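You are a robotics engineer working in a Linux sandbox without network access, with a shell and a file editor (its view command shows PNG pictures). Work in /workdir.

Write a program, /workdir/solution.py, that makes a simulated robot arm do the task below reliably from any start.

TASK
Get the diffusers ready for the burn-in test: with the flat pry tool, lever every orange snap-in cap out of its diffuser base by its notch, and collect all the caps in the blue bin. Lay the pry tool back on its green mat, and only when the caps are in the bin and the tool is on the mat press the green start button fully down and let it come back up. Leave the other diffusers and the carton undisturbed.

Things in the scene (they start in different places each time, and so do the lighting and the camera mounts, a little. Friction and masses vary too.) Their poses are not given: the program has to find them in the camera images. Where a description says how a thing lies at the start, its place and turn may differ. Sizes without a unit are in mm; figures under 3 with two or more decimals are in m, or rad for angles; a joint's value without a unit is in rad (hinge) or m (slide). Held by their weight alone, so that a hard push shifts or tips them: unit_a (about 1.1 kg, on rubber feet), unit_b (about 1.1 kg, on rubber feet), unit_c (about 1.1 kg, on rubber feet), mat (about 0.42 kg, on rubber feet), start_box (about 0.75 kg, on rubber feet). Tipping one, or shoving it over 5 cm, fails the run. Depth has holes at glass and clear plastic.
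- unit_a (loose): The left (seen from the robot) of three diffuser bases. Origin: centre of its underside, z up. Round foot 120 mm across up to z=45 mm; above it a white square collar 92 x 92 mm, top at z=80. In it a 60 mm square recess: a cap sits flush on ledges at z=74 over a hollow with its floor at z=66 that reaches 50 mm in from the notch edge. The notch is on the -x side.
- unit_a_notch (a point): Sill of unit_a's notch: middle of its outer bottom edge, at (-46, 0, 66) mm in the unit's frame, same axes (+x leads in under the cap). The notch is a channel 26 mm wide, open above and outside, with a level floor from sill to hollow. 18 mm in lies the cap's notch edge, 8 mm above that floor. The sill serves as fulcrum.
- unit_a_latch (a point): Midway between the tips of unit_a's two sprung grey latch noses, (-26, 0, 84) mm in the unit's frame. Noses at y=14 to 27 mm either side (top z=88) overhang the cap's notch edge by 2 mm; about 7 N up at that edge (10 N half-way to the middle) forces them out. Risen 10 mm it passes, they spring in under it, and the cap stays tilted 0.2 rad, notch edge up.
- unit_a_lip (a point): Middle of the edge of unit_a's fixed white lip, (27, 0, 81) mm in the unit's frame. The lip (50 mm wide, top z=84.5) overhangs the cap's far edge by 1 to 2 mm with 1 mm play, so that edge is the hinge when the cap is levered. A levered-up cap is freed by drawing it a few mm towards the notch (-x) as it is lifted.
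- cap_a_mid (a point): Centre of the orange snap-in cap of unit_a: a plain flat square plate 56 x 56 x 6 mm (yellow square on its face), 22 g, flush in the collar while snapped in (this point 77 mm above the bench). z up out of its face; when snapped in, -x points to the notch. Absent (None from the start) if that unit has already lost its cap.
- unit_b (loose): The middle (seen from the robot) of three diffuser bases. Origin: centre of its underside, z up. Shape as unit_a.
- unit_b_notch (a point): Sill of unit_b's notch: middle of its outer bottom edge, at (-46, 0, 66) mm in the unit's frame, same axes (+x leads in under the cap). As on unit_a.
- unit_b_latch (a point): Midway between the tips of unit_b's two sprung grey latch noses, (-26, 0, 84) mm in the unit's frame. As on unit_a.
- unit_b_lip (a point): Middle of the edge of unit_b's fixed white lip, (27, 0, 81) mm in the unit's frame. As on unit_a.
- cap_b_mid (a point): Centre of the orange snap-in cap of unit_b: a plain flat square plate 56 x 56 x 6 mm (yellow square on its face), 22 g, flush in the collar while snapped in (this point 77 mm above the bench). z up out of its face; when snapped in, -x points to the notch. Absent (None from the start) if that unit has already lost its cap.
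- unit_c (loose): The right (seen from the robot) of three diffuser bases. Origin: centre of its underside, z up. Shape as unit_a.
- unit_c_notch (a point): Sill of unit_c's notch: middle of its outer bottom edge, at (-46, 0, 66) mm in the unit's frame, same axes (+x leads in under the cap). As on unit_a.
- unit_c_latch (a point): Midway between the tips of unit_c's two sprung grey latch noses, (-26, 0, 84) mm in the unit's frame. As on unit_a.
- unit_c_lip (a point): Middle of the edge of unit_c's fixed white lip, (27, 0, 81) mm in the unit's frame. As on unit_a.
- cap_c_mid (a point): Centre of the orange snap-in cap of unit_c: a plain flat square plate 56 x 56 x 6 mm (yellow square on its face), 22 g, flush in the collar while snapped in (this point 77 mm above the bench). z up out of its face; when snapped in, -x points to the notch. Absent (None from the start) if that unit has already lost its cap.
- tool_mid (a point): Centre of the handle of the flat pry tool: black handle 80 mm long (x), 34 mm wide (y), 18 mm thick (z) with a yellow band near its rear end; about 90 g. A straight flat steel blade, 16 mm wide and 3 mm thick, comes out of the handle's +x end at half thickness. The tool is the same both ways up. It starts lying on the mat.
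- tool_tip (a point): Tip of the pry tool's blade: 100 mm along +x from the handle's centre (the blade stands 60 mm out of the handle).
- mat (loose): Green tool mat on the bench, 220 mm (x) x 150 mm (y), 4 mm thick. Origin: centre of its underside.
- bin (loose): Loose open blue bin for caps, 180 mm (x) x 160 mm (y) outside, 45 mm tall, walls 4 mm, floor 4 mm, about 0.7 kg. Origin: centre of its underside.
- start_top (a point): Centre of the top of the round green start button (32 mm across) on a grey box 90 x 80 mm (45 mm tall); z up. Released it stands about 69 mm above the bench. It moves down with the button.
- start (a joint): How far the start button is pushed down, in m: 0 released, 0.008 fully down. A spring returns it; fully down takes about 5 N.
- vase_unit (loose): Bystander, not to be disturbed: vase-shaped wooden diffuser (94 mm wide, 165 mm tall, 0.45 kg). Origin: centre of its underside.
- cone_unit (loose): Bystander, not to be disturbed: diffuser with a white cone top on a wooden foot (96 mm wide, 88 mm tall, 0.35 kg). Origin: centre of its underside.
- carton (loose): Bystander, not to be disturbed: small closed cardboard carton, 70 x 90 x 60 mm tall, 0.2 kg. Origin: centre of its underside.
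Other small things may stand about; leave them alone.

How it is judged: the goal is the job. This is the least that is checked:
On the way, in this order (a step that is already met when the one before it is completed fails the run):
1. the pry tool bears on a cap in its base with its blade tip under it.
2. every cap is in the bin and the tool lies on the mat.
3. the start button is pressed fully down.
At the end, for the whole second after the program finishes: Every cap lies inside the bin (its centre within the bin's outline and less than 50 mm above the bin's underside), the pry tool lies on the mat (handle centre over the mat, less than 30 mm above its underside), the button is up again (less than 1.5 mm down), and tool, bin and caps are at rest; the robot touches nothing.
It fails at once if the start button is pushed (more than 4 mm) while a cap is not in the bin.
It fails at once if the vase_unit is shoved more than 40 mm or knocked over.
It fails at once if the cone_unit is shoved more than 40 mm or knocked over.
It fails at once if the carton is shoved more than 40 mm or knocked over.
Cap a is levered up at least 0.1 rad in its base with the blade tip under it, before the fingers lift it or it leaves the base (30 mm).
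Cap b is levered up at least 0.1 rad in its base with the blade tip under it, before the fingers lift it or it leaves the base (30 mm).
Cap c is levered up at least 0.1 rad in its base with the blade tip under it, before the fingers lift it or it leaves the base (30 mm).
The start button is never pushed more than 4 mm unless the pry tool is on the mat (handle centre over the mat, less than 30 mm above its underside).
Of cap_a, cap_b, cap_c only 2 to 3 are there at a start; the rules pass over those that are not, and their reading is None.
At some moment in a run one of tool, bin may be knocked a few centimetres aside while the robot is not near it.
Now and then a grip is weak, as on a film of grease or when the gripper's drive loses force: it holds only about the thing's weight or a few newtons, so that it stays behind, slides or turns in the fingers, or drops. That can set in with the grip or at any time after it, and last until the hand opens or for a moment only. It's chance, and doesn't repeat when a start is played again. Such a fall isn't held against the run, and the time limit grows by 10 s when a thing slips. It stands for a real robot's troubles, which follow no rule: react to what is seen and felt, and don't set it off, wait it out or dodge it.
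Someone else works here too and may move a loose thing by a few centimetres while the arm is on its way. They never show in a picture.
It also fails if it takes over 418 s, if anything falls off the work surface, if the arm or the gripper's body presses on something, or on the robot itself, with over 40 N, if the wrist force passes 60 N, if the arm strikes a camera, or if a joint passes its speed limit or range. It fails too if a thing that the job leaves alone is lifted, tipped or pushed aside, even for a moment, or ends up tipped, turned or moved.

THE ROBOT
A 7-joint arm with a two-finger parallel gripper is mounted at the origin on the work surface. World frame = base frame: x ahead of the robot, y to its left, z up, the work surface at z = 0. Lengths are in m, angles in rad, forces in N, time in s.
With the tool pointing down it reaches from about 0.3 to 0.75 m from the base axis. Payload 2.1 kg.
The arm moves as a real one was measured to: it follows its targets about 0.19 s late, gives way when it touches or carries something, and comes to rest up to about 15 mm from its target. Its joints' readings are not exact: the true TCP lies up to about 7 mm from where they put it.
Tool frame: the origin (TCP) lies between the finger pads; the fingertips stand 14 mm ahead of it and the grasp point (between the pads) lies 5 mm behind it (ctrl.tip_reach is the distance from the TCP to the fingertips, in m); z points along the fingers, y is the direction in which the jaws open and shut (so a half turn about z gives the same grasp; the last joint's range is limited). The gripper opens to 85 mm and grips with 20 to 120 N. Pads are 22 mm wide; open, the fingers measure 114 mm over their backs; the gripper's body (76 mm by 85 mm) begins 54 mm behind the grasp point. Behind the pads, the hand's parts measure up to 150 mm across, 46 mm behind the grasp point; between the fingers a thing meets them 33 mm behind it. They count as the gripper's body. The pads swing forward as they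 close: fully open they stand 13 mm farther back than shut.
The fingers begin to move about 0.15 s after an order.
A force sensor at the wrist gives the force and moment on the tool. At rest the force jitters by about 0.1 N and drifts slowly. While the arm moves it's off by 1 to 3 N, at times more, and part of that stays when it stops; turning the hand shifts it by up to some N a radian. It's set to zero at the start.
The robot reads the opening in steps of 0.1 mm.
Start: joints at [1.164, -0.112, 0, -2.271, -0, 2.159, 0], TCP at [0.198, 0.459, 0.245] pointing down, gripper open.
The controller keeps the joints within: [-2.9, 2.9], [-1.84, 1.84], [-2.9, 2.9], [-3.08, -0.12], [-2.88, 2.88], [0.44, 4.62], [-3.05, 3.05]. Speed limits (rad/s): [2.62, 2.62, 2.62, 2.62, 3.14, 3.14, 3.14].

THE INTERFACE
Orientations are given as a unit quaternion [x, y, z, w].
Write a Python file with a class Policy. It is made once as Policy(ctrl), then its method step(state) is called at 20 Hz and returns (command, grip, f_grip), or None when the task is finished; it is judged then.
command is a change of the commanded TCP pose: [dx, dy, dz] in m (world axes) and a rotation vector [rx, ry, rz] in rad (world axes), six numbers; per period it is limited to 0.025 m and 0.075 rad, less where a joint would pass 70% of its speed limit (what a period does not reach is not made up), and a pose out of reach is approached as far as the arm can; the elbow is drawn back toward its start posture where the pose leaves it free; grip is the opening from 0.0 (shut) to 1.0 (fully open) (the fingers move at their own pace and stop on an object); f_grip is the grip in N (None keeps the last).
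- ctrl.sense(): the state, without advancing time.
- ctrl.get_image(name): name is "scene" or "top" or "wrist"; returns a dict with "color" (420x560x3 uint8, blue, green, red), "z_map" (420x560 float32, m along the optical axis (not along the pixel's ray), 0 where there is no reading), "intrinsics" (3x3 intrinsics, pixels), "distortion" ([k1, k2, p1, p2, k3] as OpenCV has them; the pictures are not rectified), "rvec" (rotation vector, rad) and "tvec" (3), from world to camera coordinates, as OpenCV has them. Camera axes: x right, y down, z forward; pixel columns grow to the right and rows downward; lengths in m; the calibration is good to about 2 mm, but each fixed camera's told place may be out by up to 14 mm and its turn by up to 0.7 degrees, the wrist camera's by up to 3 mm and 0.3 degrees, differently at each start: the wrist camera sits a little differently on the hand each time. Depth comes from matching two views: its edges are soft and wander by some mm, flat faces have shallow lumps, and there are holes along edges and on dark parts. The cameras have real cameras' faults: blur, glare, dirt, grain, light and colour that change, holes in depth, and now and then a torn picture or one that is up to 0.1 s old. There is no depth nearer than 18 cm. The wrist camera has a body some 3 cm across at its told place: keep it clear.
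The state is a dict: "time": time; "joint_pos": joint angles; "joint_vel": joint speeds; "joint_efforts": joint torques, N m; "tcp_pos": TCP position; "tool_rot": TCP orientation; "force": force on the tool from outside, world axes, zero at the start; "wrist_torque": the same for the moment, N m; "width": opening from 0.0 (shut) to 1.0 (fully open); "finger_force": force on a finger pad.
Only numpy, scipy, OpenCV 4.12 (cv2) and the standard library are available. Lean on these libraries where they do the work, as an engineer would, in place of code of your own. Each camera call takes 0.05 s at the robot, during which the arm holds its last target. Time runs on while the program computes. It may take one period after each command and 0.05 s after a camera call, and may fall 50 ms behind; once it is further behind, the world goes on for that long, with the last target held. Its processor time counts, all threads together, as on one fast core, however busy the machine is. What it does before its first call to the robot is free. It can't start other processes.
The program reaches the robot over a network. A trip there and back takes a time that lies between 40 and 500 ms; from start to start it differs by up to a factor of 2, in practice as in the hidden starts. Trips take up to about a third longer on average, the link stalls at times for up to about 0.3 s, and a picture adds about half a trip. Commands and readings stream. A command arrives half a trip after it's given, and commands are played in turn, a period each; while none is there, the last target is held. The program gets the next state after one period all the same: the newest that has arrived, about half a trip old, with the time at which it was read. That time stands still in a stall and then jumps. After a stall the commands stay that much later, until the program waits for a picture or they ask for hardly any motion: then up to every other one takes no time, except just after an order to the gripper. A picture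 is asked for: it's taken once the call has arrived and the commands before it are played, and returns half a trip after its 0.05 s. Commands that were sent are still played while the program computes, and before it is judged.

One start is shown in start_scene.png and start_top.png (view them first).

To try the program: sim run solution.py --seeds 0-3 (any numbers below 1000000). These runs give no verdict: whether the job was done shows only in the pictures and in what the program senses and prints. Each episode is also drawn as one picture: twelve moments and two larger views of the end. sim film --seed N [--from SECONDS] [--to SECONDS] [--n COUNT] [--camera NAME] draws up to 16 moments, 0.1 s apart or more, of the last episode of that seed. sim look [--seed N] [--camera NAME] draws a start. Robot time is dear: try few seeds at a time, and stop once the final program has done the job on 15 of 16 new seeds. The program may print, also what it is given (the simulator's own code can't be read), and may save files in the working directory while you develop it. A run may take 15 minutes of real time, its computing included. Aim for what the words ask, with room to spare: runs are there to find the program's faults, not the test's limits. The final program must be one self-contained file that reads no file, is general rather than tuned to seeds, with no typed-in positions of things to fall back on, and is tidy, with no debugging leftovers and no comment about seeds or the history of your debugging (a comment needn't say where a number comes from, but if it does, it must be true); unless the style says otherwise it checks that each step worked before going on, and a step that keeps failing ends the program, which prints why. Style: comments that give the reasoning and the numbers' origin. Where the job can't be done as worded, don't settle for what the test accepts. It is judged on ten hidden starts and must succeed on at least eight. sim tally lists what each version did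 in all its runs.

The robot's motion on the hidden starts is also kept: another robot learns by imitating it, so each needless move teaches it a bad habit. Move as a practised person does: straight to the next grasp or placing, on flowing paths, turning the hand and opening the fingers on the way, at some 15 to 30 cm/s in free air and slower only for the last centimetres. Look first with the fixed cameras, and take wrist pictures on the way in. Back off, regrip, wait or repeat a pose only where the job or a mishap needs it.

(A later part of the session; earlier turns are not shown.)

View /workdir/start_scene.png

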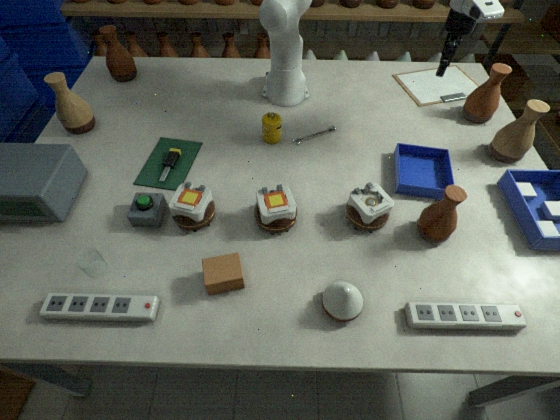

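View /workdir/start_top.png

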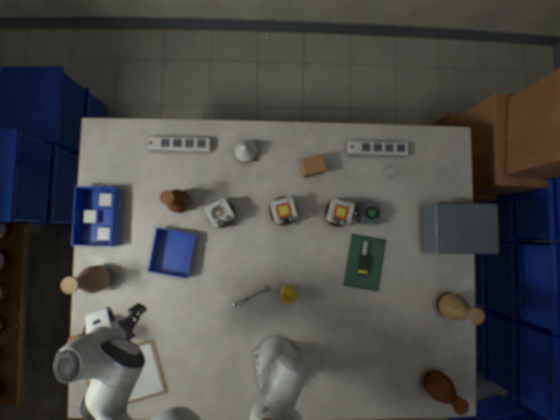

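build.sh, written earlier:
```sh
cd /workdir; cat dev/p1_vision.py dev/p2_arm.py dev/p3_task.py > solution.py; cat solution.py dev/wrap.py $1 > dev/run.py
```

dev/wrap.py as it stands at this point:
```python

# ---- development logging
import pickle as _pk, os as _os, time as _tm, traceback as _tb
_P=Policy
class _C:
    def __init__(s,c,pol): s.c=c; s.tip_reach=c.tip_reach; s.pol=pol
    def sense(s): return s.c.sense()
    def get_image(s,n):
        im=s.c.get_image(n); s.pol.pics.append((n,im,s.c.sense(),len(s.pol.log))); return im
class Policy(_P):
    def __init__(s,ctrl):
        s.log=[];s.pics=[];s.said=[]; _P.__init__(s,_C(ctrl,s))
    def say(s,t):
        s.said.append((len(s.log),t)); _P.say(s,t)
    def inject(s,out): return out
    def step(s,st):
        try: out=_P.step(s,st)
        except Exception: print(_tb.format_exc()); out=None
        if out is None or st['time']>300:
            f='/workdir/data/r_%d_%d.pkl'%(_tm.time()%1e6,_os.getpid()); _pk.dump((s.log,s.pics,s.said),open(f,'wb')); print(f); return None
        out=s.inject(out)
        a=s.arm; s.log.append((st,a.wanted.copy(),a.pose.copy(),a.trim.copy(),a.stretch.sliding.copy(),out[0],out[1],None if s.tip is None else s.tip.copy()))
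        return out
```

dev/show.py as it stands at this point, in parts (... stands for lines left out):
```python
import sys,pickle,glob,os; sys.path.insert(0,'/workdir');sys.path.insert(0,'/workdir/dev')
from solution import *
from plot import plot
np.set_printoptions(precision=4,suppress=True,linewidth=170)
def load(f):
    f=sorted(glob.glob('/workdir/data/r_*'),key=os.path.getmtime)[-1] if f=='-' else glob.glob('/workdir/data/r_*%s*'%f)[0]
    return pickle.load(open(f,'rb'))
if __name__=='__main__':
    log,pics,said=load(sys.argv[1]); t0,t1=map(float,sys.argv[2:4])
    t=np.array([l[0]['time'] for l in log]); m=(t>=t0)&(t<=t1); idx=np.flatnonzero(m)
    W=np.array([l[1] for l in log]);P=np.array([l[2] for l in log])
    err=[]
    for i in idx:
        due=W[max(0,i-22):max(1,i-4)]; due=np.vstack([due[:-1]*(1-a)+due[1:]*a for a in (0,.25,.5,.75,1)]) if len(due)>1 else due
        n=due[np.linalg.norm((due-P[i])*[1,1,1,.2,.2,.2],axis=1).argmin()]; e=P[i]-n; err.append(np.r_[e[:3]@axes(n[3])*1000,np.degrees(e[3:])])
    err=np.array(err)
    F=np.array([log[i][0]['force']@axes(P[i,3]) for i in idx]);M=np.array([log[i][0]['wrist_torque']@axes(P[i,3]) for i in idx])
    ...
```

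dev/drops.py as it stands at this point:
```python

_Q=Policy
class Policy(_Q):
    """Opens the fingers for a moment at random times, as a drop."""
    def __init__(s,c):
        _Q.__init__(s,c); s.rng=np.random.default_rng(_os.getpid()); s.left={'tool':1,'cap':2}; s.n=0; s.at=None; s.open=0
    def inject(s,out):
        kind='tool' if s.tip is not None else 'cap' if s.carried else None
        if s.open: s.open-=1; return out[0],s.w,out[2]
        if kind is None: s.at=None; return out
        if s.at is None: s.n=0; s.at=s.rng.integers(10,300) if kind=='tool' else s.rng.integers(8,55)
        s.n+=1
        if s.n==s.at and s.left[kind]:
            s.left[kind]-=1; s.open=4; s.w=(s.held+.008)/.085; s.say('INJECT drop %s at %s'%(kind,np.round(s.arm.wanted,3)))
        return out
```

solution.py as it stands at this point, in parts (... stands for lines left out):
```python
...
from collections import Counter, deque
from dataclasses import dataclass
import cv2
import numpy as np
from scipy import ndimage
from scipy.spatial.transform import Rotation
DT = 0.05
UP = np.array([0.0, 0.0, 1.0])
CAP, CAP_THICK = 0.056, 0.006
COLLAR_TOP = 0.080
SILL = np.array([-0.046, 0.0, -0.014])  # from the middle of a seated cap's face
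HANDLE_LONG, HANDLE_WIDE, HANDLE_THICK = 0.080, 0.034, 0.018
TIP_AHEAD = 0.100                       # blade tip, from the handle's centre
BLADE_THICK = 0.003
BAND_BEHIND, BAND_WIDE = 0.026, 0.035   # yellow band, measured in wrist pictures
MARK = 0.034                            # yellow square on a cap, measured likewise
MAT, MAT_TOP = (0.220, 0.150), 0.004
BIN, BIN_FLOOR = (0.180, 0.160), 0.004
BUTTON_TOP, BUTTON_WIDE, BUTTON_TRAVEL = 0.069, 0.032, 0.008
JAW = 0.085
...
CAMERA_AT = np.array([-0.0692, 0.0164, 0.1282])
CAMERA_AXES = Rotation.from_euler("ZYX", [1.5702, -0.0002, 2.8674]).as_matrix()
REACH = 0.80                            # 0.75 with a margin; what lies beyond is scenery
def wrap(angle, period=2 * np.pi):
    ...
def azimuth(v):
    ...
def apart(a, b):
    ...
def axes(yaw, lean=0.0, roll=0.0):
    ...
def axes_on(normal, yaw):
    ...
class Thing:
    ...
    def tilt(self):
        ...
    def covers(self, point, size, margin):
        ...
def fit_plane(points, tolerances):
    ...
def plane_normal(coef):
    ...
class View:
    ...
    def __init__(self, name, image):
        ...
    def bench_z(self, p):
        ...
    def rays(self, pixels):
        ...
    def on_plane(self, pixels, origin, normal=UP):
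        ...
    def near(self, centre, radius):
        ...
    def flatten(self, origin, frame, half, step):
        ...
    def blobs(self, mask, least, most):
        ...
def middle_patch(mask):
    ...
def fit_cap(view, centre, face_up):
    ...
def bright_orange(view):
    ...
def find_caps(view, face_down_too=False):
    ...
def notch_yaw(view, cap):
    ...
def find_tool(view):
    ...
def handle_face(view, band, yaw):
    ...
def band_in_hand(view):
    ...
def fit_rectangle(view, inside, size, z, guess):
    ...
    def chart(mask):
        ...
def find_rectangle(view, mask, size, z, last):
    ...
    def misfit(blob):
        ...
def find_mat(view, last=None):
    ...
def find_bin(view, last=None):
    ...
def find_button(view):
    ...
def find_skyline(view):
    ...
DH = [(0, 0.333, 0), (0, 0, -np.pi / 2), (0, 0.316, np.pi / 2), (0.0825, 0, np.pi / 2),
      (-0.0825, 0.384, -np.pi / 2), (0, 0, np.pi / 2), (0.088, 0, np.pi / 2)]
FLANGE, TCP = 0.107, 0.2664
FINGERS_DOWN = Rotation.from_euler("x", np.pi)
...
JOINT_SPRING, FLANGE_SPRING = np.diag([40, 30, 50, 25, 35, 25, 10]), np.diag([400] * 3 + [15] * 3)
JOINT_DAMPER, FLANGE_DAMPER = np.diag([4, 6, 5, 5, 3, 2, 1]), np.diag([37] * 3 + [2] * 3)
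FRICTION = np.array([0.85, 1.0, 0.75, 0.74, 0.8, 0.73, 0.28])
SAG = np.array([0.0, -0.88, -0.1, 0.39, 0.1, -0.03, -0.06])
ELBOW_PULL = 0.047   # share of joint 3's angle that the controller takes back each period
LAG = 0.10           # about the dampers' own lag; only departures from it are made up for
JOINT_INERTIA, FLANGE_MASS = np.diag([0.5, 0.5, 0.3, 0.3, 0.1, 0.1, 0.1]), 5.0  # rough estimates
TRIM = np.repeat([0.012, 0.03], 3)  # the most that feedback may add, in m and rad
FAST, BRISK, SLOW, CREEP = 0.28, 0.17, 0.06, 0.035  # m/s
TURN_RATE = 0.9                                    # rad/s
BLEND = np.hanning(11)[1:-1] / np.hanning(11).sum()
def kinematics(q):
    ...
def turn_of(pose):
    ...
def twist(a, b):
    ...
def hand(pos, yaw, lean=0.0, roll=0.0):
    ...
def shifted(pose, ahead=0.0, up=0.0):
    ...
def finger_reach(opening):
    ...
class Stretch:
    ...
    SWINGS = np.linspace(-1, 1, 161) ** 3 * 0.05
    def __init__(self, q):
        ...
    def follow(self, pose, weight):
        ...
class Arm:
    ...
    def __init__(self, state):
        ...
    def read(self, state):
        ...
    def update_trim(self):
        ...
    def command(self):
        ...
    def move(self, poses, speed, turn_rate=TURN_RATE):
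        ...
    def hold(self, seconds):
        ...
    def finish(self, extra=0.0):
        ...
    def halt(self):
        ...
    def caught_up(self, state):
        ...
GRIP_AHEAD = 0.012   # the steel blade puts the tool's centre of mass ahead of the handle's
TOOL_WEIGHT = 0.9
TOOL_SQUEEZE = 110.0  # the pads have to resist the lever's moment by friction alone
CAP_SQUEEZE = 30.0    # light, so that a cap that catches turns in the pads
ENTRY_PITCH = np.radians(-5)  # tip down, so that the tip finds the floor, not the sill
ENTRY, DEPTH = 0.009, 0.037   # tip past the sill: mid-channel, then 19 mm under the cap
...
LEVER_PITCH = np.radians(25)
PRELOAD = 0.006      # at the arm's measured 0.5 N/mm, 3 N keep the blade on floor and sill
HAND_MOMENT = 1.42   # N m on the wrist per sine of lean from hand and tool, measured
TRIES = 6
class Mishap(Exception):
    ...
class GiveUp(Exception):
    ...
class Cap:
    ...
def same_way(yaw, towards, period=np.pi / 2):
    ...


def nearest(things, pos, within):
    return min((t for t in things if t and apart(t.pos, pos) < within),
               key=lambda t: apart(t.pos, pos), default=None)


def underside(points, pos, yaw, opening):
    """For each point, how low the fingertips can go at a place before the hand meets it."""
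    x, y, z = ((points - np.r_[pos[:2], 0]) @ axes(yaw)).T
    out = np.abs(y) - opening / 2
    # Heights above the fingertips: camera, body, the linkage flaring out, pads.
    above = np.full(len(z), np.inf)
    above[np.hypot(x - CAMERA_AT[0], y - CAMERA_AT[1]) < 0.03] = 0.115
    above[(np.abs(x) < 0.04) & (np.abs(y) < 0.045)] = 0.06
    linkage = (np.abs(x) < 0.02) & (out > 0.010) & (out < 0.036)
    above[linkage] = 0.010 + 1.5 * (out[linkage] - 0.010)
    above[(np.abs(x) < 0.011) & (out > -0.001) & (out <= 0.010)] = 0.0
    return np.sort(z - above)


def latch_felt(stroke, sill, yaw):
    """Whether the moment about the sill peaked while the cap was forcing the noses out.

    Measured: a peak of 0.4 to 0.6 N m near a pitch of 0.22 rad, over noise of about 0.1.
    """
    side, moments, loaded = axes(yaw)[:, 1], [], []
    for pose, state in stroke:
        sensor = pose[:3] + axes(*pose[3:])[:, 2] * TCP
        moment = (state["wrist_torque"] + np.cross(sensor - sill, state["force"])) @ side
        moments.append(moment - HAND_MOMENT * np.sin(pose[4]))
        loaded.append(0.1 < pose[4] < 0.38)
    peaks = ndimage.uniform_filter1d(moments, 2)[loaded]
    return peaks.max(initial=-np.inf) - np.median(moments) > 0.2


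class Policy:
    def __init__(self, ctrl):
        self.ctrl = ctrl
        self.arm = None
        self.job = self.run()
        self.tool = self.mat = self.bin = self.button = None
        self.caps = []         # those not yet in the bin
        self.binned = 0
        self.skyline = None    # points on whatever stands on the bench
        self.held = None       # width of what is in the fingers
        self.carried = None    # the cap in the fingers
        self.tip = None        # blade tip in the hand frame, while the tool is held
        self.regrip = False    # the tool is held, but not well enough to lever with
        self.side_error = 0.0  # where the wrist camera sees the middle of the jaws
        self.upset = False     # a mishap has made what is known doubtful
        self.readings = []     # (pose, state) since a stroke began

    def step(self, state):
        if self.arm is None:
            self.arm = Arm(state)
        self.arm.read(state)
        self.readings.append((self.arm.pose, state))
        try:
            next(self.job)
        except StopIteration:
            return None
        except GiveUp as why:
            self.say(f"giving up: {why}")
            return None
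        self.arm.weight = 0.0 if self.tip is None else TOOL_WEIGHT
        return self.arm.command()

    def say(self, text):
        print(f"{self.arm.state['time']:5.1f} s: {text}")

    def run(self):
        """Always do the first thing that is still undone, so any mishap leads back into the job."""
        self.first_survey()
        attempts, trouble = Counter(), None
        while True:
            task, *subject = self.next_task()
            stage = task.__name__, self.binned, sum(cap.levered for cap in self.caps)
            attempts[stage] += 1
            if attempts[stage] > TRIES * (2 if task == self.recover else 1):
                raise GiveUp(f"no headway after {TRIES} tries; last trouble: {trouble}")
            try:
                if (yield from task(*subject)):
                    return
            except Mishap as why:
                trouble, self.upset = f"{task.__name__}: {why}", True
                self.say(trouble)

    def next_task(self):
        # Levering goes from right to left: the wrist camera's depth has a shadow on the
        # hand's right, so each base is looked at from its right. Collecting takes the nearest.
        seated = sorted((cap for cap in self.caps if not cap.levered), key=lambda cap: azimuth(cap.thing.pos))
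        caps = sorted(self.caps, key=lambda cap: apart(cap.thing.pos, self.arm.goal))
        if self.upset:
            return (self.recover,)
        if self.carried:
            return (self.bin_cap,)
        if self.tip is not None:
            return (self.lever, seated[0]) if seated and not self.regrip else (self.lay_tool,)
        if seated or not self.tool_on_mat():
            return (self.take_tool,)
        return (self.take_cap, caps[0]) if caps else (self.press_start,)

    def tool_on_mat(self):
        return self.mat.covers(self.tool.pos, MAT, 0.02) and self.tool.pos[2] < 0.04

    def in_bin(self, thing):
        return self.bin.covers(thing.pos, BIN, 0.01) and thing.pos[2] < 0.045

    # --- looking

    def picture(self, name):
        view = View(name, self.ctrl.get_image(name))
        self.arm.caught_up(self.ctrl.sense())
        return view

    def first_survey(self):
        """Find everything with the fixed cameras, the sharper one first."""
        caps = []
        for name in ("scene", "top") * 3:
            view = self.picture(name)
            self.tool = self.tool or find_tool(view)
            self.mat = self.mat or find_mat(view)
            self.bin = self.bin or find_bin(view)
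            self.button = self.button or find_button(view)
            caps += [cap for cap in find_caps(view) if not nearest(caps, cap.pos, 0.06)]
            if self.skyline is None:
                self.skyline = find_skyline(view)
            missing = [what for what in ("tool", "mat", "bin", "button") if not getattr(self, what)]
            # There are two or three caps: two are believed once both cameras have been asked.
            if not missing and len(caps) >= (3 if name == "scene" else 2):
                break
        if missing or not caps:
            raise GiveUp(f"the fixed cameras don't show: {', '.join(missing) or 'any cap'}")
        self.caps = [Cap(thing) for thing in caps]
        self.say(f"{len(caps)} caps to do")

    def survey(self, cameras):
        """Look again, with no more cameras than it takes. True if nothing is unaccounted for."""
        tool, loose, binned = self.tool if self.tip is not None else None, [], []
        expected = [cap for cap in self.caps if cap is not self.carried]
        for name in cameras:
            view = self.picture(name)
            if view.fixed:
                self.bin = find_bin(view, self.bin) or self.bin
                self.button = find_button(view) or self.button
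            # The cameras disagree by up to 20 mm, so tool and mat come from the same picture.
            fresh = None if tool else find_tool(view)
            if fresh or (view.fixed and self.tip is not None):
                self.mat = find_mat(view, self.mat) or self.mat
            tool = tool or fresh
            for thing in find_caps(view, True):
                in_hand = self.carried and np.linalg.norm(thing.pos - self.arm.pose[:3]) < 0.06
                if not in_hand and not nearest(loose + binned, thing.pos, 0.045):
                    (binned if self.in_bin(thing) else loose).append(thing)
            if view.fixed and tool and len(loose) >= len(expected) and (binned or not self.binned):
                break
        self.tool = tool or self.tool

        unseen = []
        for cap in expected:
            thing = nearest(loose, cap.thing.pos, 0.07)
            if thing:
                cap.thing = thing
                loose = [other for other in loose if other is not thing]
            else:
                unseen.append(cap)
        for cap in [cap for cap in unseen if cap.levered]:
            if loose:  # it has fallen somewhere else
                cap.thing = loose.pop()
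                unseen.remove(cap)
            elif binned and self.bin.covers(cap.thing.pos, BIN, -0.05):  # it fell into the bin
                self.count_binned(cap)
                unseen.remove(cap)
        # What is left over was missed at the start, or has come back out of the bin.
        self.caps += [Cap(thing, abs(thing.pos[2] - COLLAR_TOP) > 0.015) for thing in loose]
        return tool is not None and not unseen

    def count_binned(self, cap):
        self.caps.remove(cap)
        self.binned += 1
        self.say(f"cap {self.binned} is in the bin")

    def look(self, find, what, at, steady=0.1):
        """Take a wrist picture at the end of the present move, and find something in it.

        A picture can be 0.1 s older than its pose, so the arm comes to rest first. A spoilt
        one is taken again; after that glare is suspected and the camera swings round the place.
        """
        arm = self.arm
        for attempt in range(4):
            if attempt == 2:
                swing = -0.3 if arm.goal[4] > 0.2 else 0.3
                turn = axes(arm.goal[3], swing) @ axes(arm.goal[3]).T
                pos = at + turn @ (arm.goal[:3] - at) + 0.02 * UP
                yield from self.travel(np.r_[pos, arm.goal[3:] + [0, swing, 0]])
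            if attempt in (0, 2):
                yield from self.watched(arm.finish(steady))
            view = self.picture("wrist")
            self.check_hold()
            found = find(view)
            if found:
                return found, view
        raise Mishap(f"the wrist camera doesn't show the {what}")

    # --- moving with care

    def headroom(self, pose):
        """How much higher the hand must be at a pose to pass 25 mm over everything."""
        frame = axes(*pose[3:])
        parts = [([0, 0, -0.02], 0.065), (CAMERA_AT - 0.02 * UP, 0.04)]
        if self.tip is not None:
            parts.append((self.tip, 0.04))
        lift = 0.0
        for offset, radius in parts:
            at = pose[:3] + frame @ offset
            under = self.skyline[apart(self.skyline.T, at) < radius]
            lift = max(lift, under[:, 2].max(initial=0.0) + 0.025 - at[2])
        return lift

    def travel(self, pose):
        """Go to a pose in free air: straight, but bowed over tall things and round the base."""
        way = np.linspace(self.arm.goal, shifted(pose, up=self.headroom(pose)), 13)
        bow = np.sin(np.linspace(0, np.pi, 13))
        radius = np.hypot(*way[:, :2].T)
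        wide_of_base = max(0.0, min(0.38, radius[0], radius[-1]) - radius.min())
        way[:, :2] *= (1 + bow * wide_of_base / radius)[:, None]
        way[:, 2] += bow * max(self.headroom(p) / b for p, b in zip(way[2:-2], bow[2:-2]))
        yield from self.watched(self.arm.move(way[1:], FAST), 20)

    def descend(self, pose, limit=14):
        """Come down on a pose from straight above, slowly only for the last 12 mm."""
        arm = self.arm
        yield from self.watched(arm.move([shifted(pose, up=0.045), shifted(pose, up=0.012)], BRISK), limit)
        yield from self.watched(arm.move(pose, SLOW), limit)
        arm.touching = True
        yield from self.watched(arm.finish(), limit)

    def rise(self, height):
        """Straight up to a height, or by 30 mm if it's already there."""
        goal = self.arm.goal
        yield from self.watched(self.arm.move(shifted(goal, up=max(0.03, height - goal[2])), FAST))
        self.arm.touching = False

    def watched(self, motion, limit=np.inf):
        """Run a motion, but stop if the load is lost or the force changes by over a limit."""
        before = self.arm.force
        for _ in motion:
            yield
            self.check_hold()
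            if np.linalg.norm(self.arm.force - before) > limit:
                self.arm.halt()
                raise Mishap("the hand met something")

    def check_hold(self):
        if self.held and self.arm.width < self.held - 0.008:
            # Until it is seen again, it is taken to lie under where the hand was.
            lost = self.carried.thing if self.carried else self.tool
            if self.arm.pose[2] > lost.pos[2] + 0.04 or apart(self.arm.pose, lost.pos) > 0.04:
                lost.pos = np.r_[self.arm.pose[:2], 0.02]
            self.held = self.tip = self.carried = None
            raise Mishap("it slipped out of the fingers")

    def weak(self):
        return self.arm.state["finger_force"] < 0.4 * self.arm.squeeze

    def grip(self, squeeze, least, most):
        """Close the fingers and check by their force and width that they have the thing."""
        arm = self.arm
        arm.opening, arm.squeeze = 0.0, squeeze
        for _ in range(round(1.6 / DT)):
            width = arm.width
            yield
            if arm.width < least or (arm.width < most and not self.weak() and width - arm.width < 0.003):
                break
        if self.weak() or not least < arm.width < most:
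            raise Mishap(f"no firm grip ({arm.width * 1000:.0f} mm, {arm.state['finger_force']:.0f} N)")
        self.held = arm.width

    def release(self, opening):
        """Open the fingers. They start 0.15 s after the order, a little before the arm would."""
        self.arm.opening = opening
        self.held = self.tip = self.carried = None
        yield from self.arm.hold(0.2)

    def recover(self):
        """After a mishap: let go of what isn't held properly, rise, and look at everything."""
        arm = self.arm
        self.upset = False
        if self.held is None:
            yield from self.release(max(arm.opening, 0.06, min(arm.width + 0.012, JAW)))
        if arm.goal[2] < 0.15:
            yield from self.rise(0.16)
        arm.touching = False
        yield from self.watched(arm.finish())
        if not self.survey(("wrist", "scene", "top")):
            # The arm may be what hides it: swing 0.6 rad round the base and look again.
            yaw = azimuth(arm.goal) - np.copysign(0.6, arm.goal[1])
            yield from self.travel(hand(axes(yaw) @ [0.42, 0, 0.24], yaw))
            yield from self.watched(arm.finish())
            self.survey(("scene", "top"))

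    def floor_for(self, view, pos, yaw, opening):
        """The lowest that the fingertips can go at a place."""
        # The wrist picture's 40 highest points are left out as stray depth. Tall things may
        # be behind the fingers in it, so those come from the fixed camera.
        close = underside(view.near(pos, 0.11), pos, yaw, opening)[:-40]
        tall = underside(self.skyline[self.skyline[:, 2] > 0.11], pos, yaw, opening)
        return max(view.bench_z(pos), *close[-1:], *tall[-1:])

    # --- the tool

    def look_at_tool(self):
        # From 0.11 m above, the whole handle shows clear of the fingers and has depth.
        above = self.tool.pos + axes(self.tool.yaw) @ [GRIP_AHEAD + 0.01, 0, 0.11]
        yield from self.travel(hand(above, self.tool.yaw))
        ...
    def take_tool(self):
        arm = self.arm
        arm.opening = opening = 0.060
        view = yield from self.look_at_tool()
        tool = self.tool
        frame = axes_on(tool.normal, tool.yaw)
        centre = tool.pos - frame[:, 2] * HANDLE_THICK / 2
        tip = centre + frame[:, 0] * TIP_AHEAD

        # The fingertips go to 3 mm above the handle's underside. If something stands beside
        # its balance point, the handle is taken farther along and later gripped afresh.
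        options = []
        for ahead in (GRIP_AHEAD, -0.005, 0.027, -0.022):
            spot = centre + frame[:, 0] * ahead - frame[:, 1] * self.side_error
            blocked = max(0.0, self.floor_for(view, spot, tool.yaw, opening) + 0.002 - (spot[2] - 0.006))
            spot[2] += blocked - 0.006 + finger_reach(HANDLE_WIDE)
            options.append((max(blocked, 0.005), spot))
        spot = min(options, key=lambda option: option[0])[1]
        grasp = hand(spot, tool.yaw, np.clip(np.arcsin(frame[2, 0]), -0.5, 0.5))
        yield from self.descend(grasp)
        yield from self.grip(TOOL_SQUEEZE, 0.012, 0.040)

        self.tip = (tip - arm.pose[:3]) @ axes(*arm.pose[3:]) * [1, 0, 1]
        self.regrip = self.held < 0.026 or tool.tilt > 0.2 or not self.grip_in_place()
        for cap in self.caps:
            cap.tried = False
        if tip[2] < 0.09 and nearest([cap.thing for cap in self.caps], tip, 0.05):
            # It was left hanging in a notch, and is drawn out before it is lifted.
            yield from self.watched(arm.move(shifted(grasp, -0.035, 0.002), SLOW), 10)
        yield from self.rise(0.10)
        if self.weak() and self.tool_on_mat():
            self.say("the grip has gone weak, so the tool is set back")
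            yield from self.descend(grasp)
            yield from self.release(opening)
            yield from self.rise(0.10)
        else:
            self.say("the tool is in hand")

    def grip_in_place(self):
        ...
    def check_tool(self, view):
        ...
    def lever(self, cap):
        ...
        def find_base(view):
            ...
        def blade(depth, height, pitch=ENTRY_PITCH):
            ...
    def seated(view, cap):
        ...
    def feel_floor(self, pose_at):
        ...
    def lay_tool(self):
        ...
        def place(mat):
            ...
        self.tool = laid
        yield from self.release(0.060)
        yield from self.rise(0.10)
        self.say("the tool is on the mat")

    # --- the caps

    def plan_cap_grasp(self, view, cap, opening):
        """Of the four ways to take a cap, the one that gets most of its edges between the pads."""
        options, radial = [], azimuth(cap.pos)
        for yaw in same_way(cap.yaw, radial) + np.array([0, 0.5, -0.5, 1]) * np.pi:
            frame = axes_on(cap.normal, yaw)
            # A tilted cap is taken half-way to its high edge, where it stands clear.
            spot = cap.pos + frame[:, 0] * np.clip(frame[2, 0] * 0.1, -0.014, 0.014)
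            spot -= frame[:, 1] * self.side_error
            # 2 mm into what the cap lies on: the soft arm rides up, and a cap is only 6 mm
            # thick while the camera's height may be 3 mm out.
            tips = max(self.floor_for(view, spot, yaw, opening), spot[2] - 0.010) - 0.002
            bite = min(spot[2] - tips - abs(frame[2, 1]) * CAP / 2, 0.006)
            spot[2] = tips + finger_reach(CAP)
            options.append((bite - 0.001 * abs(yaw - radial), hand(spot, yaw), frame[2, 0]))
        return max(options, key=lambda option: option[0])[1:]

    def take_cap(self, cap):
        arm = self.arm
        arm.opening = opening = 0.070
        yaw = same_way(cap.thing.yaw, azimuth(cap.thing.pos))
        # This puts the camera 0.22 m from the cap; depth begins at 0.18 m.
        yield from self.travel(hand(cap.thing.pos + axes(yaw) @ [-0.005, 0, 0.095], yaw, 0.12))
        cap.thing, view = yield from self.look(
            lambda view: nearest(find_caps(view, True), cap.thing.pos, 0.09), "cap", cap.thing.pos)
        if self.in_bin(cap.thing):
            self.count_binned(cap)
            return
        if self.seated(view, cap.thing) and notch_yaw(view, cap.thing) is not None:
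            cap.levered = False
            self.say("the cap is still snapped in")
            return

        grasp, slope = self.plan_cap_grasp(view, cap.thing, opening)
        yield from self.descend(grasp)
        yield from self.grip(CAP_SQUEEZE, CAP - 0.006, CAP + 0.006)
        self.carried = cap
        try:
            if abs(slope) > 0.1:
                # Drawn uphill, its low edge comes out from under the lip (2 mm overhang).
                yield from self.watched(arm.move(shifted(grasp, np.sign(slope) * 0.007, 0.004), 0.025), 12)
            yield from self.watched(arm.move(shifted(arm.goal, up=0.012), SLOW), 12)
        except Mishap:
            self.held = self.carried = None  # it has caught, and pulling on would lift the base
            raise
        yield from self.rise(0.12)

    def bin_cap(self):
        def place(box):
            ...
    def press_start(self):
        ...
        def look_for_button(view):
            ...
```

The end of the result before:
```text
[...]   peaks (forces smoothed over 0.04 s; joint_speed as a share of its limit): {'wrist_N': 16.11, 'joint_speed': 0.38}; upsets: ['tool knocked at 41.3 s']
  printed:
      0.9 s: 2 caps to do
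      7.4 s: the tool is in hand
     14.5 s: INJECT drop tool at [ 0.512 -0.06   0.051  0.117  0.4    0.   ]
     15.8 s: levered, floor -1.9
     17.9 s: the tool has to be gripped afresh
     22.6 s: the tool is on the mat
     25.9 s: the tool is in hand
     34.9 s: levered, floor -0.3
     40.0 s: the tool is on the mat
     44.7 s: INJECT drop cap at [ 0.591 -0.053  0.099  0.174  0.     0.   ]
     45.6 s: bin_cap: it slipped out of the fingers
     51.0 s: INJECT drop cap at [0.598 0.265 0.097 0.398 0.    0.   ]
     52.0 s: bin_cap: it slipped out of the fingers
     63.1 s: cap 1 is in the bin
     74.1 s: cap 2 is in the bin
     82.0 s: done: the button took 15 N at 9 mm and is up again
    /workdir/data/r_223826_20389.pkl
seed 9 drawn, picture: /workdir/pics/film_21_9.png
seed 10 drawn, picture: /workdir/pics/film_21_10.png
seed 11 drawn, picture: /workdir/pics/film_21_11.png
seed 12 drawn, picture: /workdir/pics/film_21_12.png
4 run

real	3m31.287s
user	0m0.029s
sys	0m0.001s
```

```bash
cd /workdir; wc -l solution.py; ls -la data | tail -5; rm data/r_*_20385.pkl 2>/dev/null; python3 dev/show.py 20386 48 67
```

View /workdir/pics/a.png

View /workdir/pics/film_21_9.png

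```text
1268 solution.py
-rw-r--r-- 1 agent agent  8234876 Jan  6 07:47 start_1_1085.pkl
-rw-r--r-- 1 agent agent  8234876 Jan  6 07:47 start_2_1087.pkl
-rw-r--r-- 1 agent agent  8234876 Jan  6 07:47 start_3_1084.pkl
-rw-r--r-- 1 agent agent  8234876 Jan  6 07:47 start_4_2169.pkl
-rw-r--r-- 1 agent agent  8234876 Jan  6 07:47 start_5_2190.pkl
```

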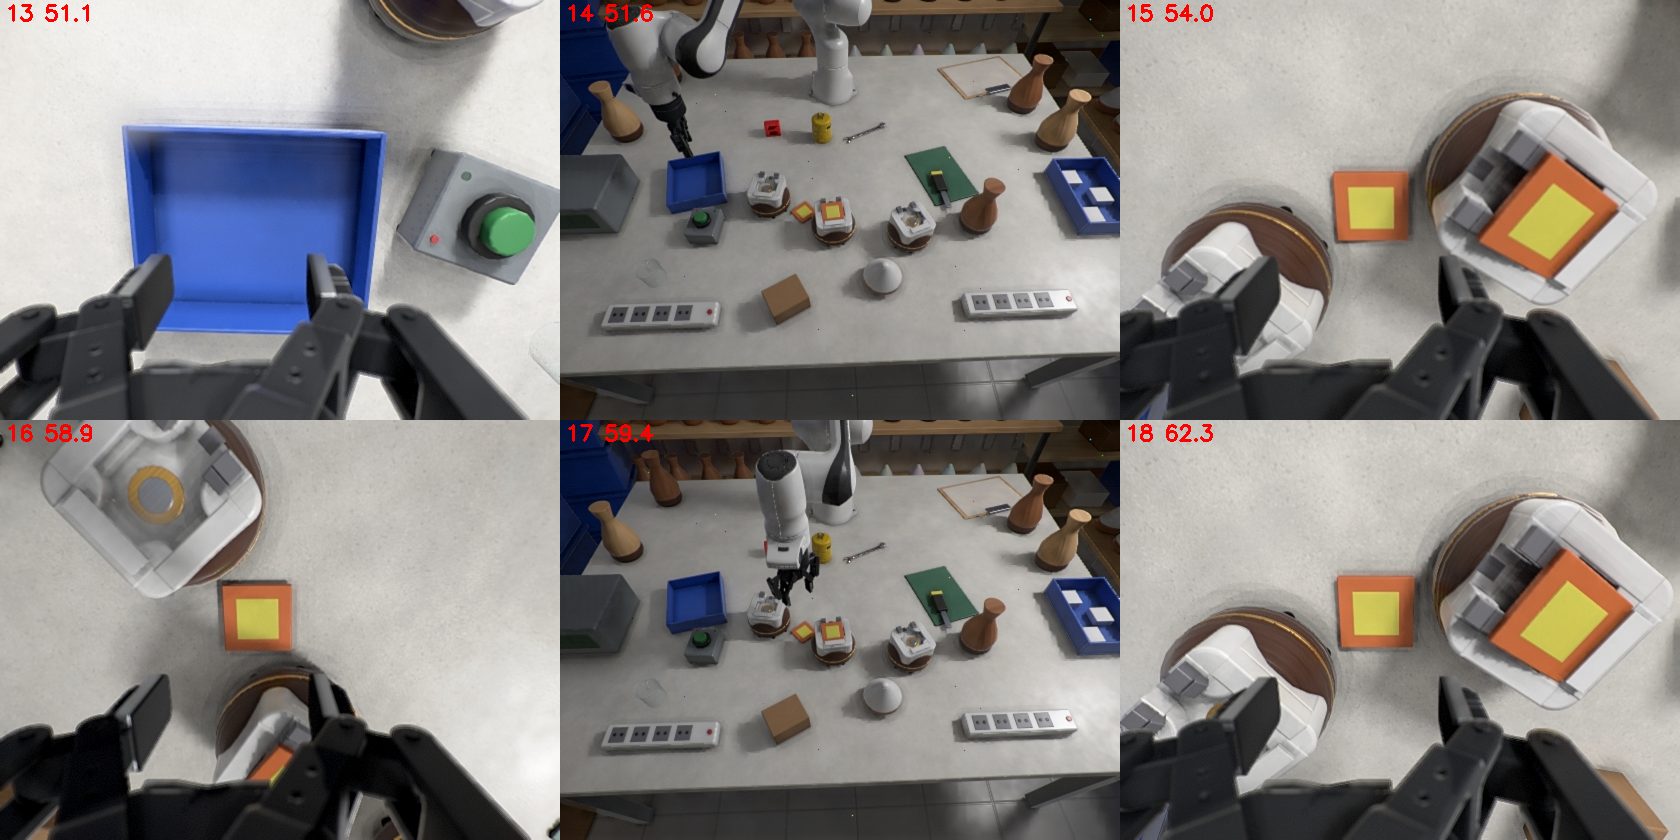

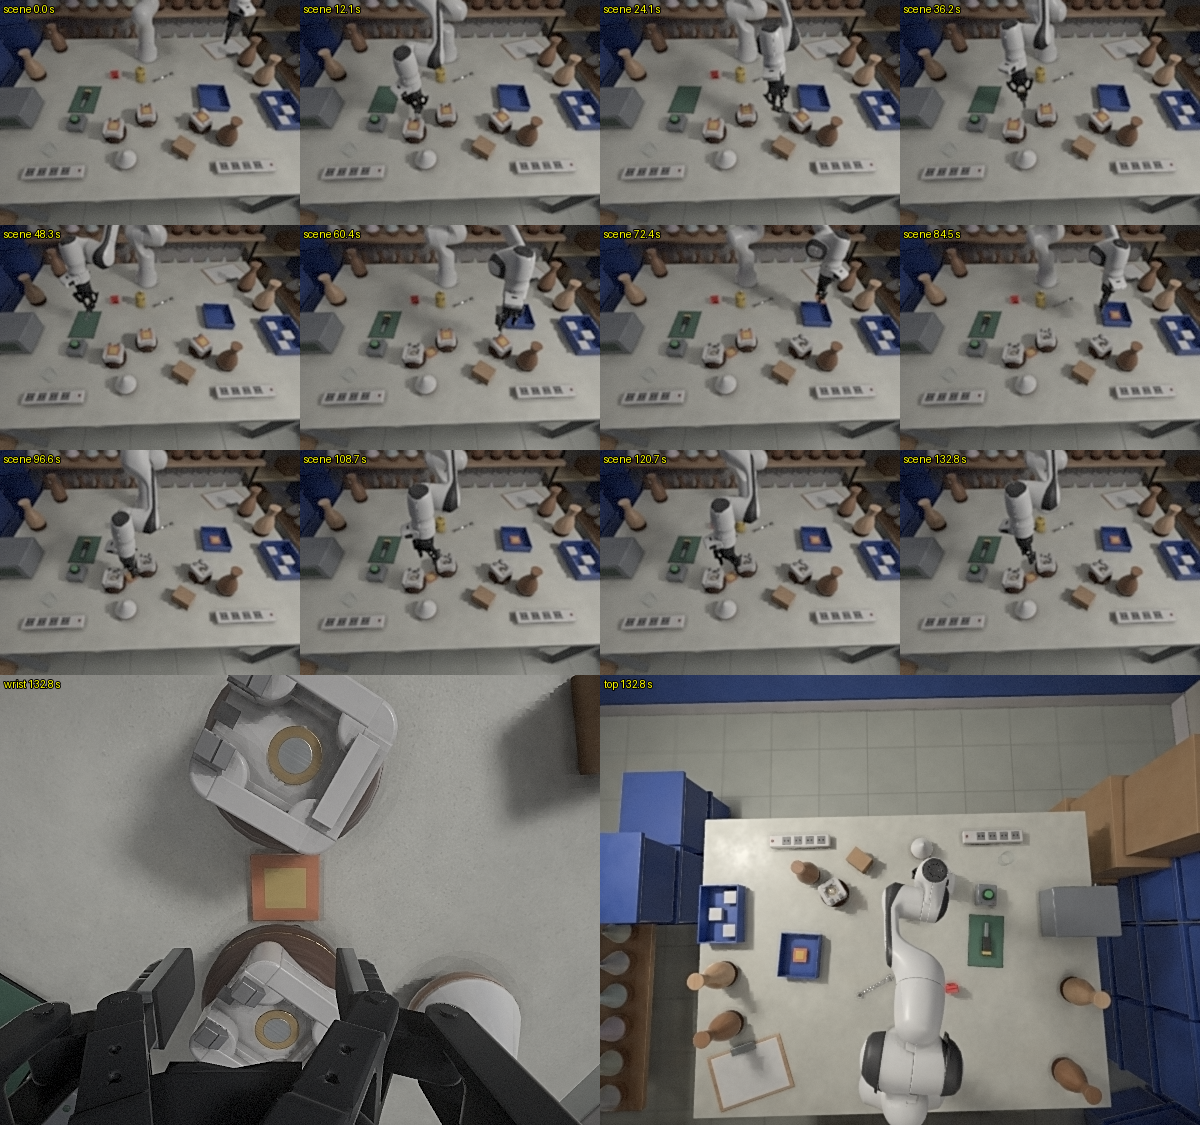

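```bash
cd /workdir; find data -name 'r_*' -size +60M -delete; cat > dev/t7.py <<'E'
from show import *
log,pics,said=load('20386');p=Policy(None);p.skyline=find_skyline(View(*pics[0][:2]))
for k in (15,18):
    v=View(*pics[k][:2]);c=min(find_caps(v,True),key=lambda c:c.pos[2]);print(c,v.bench_z(c.pos))
    for yaw in c.yaw+np.arange(4)*np.pi/2: print(round(yaw,2),[round(1000*p.floor_for(v,c.pos+axes(yaw)[:,0]*a,yaw,.07),1) for a in (-.012,0,.012)])
for f in sorted(glob.glob('data/r_*')):
    log,pics,said=pickle.load(open(f,'rb'));o=[];on=None
    for l in log:
        s=l[0];w=s['width']*85
        if on is None and s['finger_force']>24 and l[6]==0 and w>25: on=s['time'];kind='cap' if w>45 else 'tool';full=25 if kind=='cap' else 90;low=[]
        elif on is not None:
            if l[6]>0 or w<20: o.append(kind+(' WEAK@%.1f for %.1f to %.0fN'%(low[0][0],len(low)/20,min(x[1] for x in low)) if low else ''));on=None
            elif s['finger_force']<.8*full and s['time']>on+.1: low.append((s['time']-on,s['finger_force']))
    print(f[-10:],o)
E
python3 dev/t7.py
```

```text
Thing(pos=array([ 0.564 , -0.1031,  0.0099]), yaw=np.float64(0.6941028629830877), normal=array([-0.0035,  0.0102,  0.9999])) 0.003763490890506583
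0.69 [np.float64(25.4), np.float64(23.4), np.float64(23.7)]
2.26 [np.float64(67.2), np.float64(71.3), np.float64(82.9)]
3.84 [np.float64(23.7), np.float64(23.4), np.float64(25.4)]
5.41 [np.float64(82.9), np.float64(71.3), np.float64(67.2)]
Thing(pos=array([ 0.5639, -0.1029,  0.0099]), yaw=np.float64(0.7002078720404831), normal=array([-0.0035,  0.0146,  0.9999])) 0.0036602805759711064
0.7 [np.float64(24.9), np.float64(23.3), np.float64(23.4)]
2.27 [np.float64(68.7), np.float64(69.1), np.float64(73.9)]
3.84 [np.float64(23.4), np.float64(23.3), np.float64(24.9)]
5.41 [np.float64(73.9), np.float64(69.1), np.float64(68.7)]
0_5797.pkl ['tool']
0_8055.pkl ['tool', 'cap', 'cap']
4_8054.pkl ['tool', 'cap', 'cap']
6_8049.pkl ['tool', 'cap', 'cap']
9_8051.pkl ['tool', 'cap', 'cap', 'cap']
_13689.pkl ['tool WEAK@7.4 for 0.1 to 8N', 'tool', 'cap', 'cap']
_13686.pkl ['tool', 'cap', 'cap', 'cap']
_13687.pkl ['tool', 'cap', 'cap', 'cap']
_13690.pkl ['tool WEAK@0.3 for 5.1 to 28N', 'tool WEAK@0.5 for 0.3 to 5N', 'tool', 'cap', 'cap WEAK@0.3 for 0.8 to 2N', 'cap']
_20388.pkl ['tool', 'tool WEAK@0.4 for 0.3 to 0N', 'tool', 'tool WEAK@0.3 for 1.1 to 22N', 'tool', 'cap', 'cap', 'cap', 'cap']
_20389.pkl ['tool', 'tool WEAK@0.3 for 0.2 to 0N', 'tool', 'cap', 'cap WEAK@0.2 for 0.3 to 0N', 'cap', 'cap WEAK@0.3 for 0.2 to 0N', 'cap', 'cap']
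_20386.pkl ['tool', 'tool WEAK@0.4 for 0.3 to 0N', 'tool', 'tool', 'cap', 'cap WEAK@0.4 for 0.3 to 0N']
```

```bash
cd /workdir; python3 - <<'E'
def rep(a,b):
    global s
    assert s.count(a)==1,(s.count(a),a); s=s.replace(a,b)
s=open('dev/p3_task.py').read()
a=s.index("def underside");b=s.index("def latch_felt")
s=s[:a]+'''def intrusions(points, tips, frame, opening):
    """How far each point reaches up into a hand whose fingertips are at a place, in rising order."""
    x, y, z = ((points - tips) @ frame).T
    out = np.abs(y) - opening / 2
    # The hand's underside above its fingertips: camera, body, the linkage flaring out, pads.
    # The body tapers towards the fingers, as the wrist camera's view past it shows.
    under = np.where(np.hypot(x - CAMERA_AT[0], y - CAMERA_AT[1]) < 0.03, 0.115, np.inf)
    under = np.where((np.abs(x) < 0.04) & (np.abs(y) < 0.045), 0.05 + 1.15 * np.abs(x), under)
    under = np.where((np.abs(x) < 0.02) & (out > 0.010) & (out < 0.036), 1.5 * out - 0.005, under)
    under = np.where((np.abs(x) < 0.011) & (out > -0.001) & (out <= 0.010), 0.0, under)
    return np.sort(z - under)


'''+s[b:]
a=s.index("    def floor_for");b=s.index("    # --- the tool")
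s=s[:a]+'''    def blocked(self, view, tips, frame, opening):
        """By how much the hand must stay above a place for its fingertips; negative if it has room."""
        # The wrist picture's 40 highest points are left out as stray depth. Tall things may
        # be behind the fingers in it, so those come from the fixed camera.
        close = intrusions(view.near(tips, 0.13), tips, frame, opening)[:-40]
        tall = intrusions(self.skyline[self.skyline[:, 2] > 0.11], tips, frame, opening)
        return max(view.bench_z(tips) - tips[2], *close[-1:], *tall[-1:])

'''+s[b:]
a=s.index("        options = []\n        for ahead in (GRIP_AHEAD");b=s.index("        yield from self.descend(grasp)\n        yield from self.grip(TOOL")
s=s[:a]+'''        lean = np.clip(np.arcsin(frame[2, 0]), -0.5, 0.5)
        held_as, options = axes(tool.yaw, lean), []
        for ahead in (GRIP_AHEAD, -0.005, 0.027, -0.022):
            tips = centre + held_as @ [ahead, -self.side_error, -0.006]
            short = max(0.0, self.blocked(view, tips, held_as, opening) + 0.002)
            options.append((max(short, 0.005), tips + held_as[:, 2] * (short + finger_reach(HANDLE_WIDE))))
        grasp = hand(min(options, key=lambda option: option[0])[1], tool.yaw, lean)
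'''+s[b:]
a=s.index("    def plan_cap_grasp");b=s.index("    def take_cap")
s=s[:a]+'''    def plan_cap_grasp(self, view, cap, opening):
        """The plainest grasp that gets 4 mm of the cap's edges between the pads, and its slope.

        Off-centre and leaning grasps are for a cap that has fallen against something.
        """
        options = []
        headings = same_way(cap.yaw, azimuth(cap.pos)) + np.array([0, 0.5, -0.5, 1]) * np.pi
        for aside, lean in ((0, 0), (-0.016, 0), (0.016, 0), (-0.016, 0.45), (0.016, -0.45)):
            for yaw in headings:
                face, held_as = axes_on(cap.normal, yaw), axes(yaw, lean)
                # A tilted cap is taken half-way to its high edge, where it stands clear.
                ahead = np.clip(np.clip(face[2, 0] * 0.1, -0.014, 0.014) + aside, -0.02, 0.02)
                tips = cap.pos + face @ [ahead, -self.side_error, 0] - 0.010 * UP
                # They go 2 mm into what the cap lies on: the soft arm rides up, and a cap is
                # only 6 mm thick while the camera's height may be 3 mm out.
                short = max(0.0, self.blocked(view, tips, held_as, opening)) - 0.002
                bite = 0.008 - short + 0.011 * abs(np.sin(lean)) - abs(face[2, 1]) * CAP / 2
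                grasp = hand(tips + held_as[:, 2] * (short + finger_reach(CAP)), yaw, lean)
                if bite > 0.004:
                    return grasp, face[2, 0]
                options.append((bite, grasp, face[2, 0]))
        # Nothing is sure to fit: the best is tried a little lower, under the force guard.
        bite, grasp, slope = max(options, key=lambda option: option[0])
        return shifted(grasp, up=max(bite - 0.004, -0.012)), slope

'''+s[b:]
rep("""            raise
        yield from self.rise(0.12)
""","""            raise
        if abs(slope) > 0.1 and grasp[2] > COLLAR_TOP:
            # Going on the way it was drawn takes the cap out over open bench.
            yield from self.watched(arm.move(shifted(arm.goal, np.sign(slope) * 0.04, 0.025), BRISK))
            arm.touching = False
        else:
            yield from self.rise(0.12)
""")
open('dev/p3_task.py','w').write(s)
s=open('dev/wrap.py').read()
rep("s.pol.pics.append((n,im,","s.pol.pics.append((n,dict(im,z_map=(np.clip(im['z_map'],0,3)*2e4).astype('u2')),")
rep("_pk.dump((s.log,s.pics,s.said),open(f,'wb'))","[_pk.dump(x,open(f+e,'wb')) for x,e in (((s.log,s.pics[:36],s.said),''),(s.pics[36:72],'.more'))]")
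open('dev/wrap.py','w').write(s)
s=open('dev/show.py').read()
a=s.index("def load");b=s.index("if __name__")
s=s[:a]+'''def load(f):
    f=sorted(glob.glob('/workdir/data/r_*pkl'),key=os.path.getmtime)[-1] if f=='-' else glob.glob('/workdir/data/r_*%s*pkl'%f)[0]
    log,pics,said=pickle.load(open(f,'rb'))
    if os.path.exists(f+'.more'): pics+=pickle.load(open(f+'.more','rb'))
    for p in pics:
        if p[1]['z_map'].dtype=='u2': p[1]['z_map']=(p[1]['z_map']/2e4).astype('f4')
    return log,pics,said
'''+s[b:]
open('dev/show.py','w').write(s)
E
sed -i "s/s.left={'tool':1,'cap':2}/s.left={'tool':1,'cap':3}/; s/s.rng.integers(8,55)/s.rng.integers(14,55)/" dev/drops.py
sh dev/build.sh dev/drops.py; grep -n "^def \|^class \|    def " solution.py | awk -F'[ (]+' '{print $2 $3}' | sort | uniq -d; cat > dev/t7.py <<'E'
from show import *
for f,ks in (('20386',(15,18,12)),('13687',(7,9,11))):
  log,pics,said=load(f);p=Policy(None);p.skyline=find_skyline(View(*pics[0][:2]))
  for k in ks:
    v=View(*pics[k][:2]);cs=find_caps(v,True)
    for c in cs: print(k,c.pos,round(c.tilt,2),round(v.bench_z(c.pos),4),p.plan_cap_grasp(v,c,.07))
E
python3 dev/t7.py; time sim run dev/run.py --seeds 9-10,13-14
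```

```text
def__init__
defplace
15 [ 0.6257 -0.0201  0.088 ] 0.18 0.0029 (array([ 0.612 , -0.0215,  0.0914,  0.0993,  0.    ,  0.    ]), np.float64(-0.18085773835590505))
15 [ 0.564  -0.1031  0.0099] 0.01 0.0038 (array([ 0.5637, -0.1033,  0.0122,  0.6941,  0.    ,  0.    ]), np.float64(-0.003774901813945129))
18 [ 0.6272 -0.0197  0.0853] 0.14 0.0029 (array([ 0.6263, -0.0083,  0.0873, -1.4937,  0.45  ,  0.    ]), np.float64(0.10615967962819305))
18 [ 0.5639 -0.1029  0.0099] 0.01 0.0037 (array([ 0.5634, -0.1033,  0.012 ,  0.7002,  0.    ,  0.    ]), np.float64(-0.00674816141671791))
12 [0.654  0.1873 0.0901] 0.18 0.005 (array([0.6412, 0.1824, 0.0932, 0.3628, 0.    , 0.    ]), np.float64(-0.1787940296137005))
7 [ 0.6543 -0.0176  0.09  ] 0.18 0.0042 (array([ 0.6406, -0.0161,  0.093 , -0.1113,  0.    ,  0.    ]), np.float64(-0.17899426506279184))
7 [ 0.6311 -0.1954  0.092 ] 0.17 0.0061 (array([ 0.6176, -0.1926,  0.0951, -0.2025,  0.    ,  0.    ]), np.float64(-0.17169510311305738))
9 [0.5977 0.1607 0.089 ] 0.18 0.0032 (array([0.5842, 0.1576, 0.0927, 0.2267, 0.    , 0.    ]), np.float64(-0.18002267226361202))
9 [ 0.6552 -0.0185  0.0917] 0.18 0.006 (array([ 0.6415, -0.0171,  0.0949, -0.105 ,  0.    ,  0.    ]), np.float64(-0.1745536570283763))
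11 [0.5978 0.1624 0.0912] 0.18 0.0056 (array([0.5842, 0.1598, 0.0946, 0.1906, 0.    , 0.    ]), np.float64(-0.1751411712682818))
seed 9: ran (113.79 s, 0.6 s of it while the program computed)
  peaks (forces smoothed over 0.04 s; joint_speed as a share of its limit): {'wrist_N': 15.39, 'joint_speed': 0.45}; upsets: ['bin knocked at 39.2 s', 'bin was moved 22 mm at 65.3 s']
  printed:
      0.4 s: 3 caps to do
      7.0 s: the grip has gone weak, so the tool is set back
     12.0 s: the tool is in hand
     18.5 s: INJECT drop tool at [ 0.569 -0.166  0.051 -0.074  0.424  0.   ]
     19.7 s: levered, floor -0.7
     21.1 s: the tool has to be gripped afresh
     24.8 s: the tool is on the mat
     28.3 s: the tool is in hand
     36.3 s: levered, floor -1.0
     46.2 s: levered, floor -0.8
     51.0 s: the tool is on the mat
     56.2 s: INJECT drop cap at [ 0.584 -0.104  0.136 -0.08   0.     0.   ]
     57.2 s: bin_cap: it slipped out of the fingers
     66.3 s: INJECT drop cap at [0.402 0.422 0.132 1.518 0.    0.   ]
     67.2 s: bin_cap: it slipped out of the fingers
     69.9 s: cap 1 is in the bin
     76.0 s: INJECT drop cap at [0.467 0.143 0.137 0.589 0.    0.   ]
     76.9 s: bin_cap: it slipped out of the fingers
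     83.1 s: take_cap: the hand met something
     92.8 s: cap 2 is in the bin
    104.1 s: cap 3 is in the bin
    112.2 s: done: the button took 14 N at 9 mm and is up again
    /workdir/data/r_224175_29781.pkl
seed 10: ran (96.54 s, 0.56 s of it while the program computed)
  peaks (forces smoothed over 0.04 s; joint_speed as a share of its limit): {'wrist_N': 13.45, 'joint_speed': 0.46}; upsets: ['tool knocked at 16.2 s']
  printed:
      0.9 s: 2 caps to do
      5.5 s: the tool is in hand
     14.4 s: INJECT drop tool at [ 0.492 -0.03   0.075  0.103  0.212  0.   ]
     14.4 s: levered, floor -0.9
     15.4 s: lever: it slipped out of the fingers
     20.9 s: the tool is in hand
     24.9 s: the tool is on the mat
     28.4 s: the tool is in hand
     36.6 s: levered, floor -1.0
     40.1 s: the tool is on the mat
     45.4 s: INJECT drop cap at [ 0.561  0.031  0.134 -0.045  0.     0.   ]
     46.3 s: bin_cap: it slipped out of the fingers
     53.4 s: INJECT drop cap at [ 0.54  -0.108  0.134 -0.225  0.     0.   ]
     54.3 s: bin_cap: it slipped out of the fingers
     62.8 s: INJECT drop cap at [ 0.537 -0.127  0.13   1.13   0.     0.   ]
     63.7 s: bin_cap: it slipped out of the fingers
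     76.8 s: cap 1 is in the bin
     87.8 s: cap 2 is in the bin
     95.0 s: done: the button took 13 N at 8 mm and is up again
    /workdir/data/r_224138_29788.pkl
seed 13: ran (75.95 s, 0.16 s of it while the program computed)
  peaks (forces smoothed over 0.04 s; joint_speed as a share of its limit): {'wrist_N': 22.62, 'joint_speed': 0.46}; upsets: ['bin was moved 32 mm at 2.1 s']
  printed:
      1.1 s: 2 caps to do
      7.8 s: the tool is in hand
     15.7 s: levered, floor -2.0
     17.6 s: the tool has to be gripped afresh
     21.4 s: the tool is on the mat
     25.4 s: the tool is in hand
     27.8 s: the tool has to be gripped afresh
     31.5 s: the tool is on the mat
     35.1 s: the tool is in hand
     37.4 s: the tool has to be gripped afresh
     40.0 s: INJECT drop tool at [ 0.348 -0.391  0.071 -0.157  0.     0.   ]
     41.1 s: the tool is on the mat
     44.8 s: the tool is in hand
     47.2 s: the tool has to be gripped afresh
     51.0 s: the tool is on the mat
     54.6 s: the tool is in hand
     56.9 s: the tool has to be gripped afresh
     60.8 s: the tool is on the mat
     64.3 s: the tool is in hand
     66.8 s: the tool has to be gripped afresh
     70.7 s: the tool is on the mat
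     74.3 s: the tool is in hand
     74.3 s: giving up: no headway after 6 tries; last trouble: None
    /workdir/data/r_224112_29785.pkl
seed 14: ran (108.71 s, 0.69 s of it while the program computed)
  peaks (forces smoothed over 0.04 s; joint_speed as a share of its limit): {'wrist_N': 17.41, 'joint_speed': 0.54}; upsets: ['bin knocked at 47.6 s']
  printed:
      0.3 s: 3 caps to do
      4.8 s: the tool is in hand
     14.2 s: levered, floor -0.5
     19.6 s: INJECT drop tool at [ 0.493  0.031  0.06  -0.194  0.244  0.   ]
     21.3 s: levered, floor -0.6
     22.8 s: the tool has to be gripped afresh
     26.5 s: the tool is on the mat
     29.8 s: the tool is in hand
     32.1 s: the tool has to be gripped afresh
     35.9 s: the tool is on the mat
     39.3 s: the tool is in hand
     47.3 s: levered, floor -1.1
     50.8 s: the tool is on the mat
     56.4 s: INJECT drop cap at [ 0.449 -0.042  0.134  0.005  0.     0.   ]
     57.2 s: bin_cap: it slipped out of the fingers
     64.1 s: INJECT drop cap at [ 0.408 -0.184  0.126 -0.393  0.     0.   ]
     65.0 s: bin_cap: it slipped out of the fingers
     72.1 s: INJECT drop cap at [ 0.352 -0.309  0.131 -1.344  0.     0.   ]
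     73.1 s: bin_cap: it slipped out of the fingers
     75.1 s: cap 1 is in the bin
     83.5 s: cap 2 is in the bin
     89.4 s: bin_cap: it slipped out of the fingers
    100.5 s: cap 3 is in the bin
    107.2 s: done: the button took 14 N at 8 mm and is up again
    /workdir/data/r_224190_29787.pkl
seed 9 drawn, picture: /workdir/pics/film_25_9.png
seed 10 drawn, picture: /workdir/pics/film_25_10.png
seed 13 drawn, picture: /workdir/pics/film_25_13.png
seed 14 drawn, picture: /workdir/pics/film_25_14.png
4 run

real	3m24.959s
user	0m0.034s
sys	0m0.004s
```

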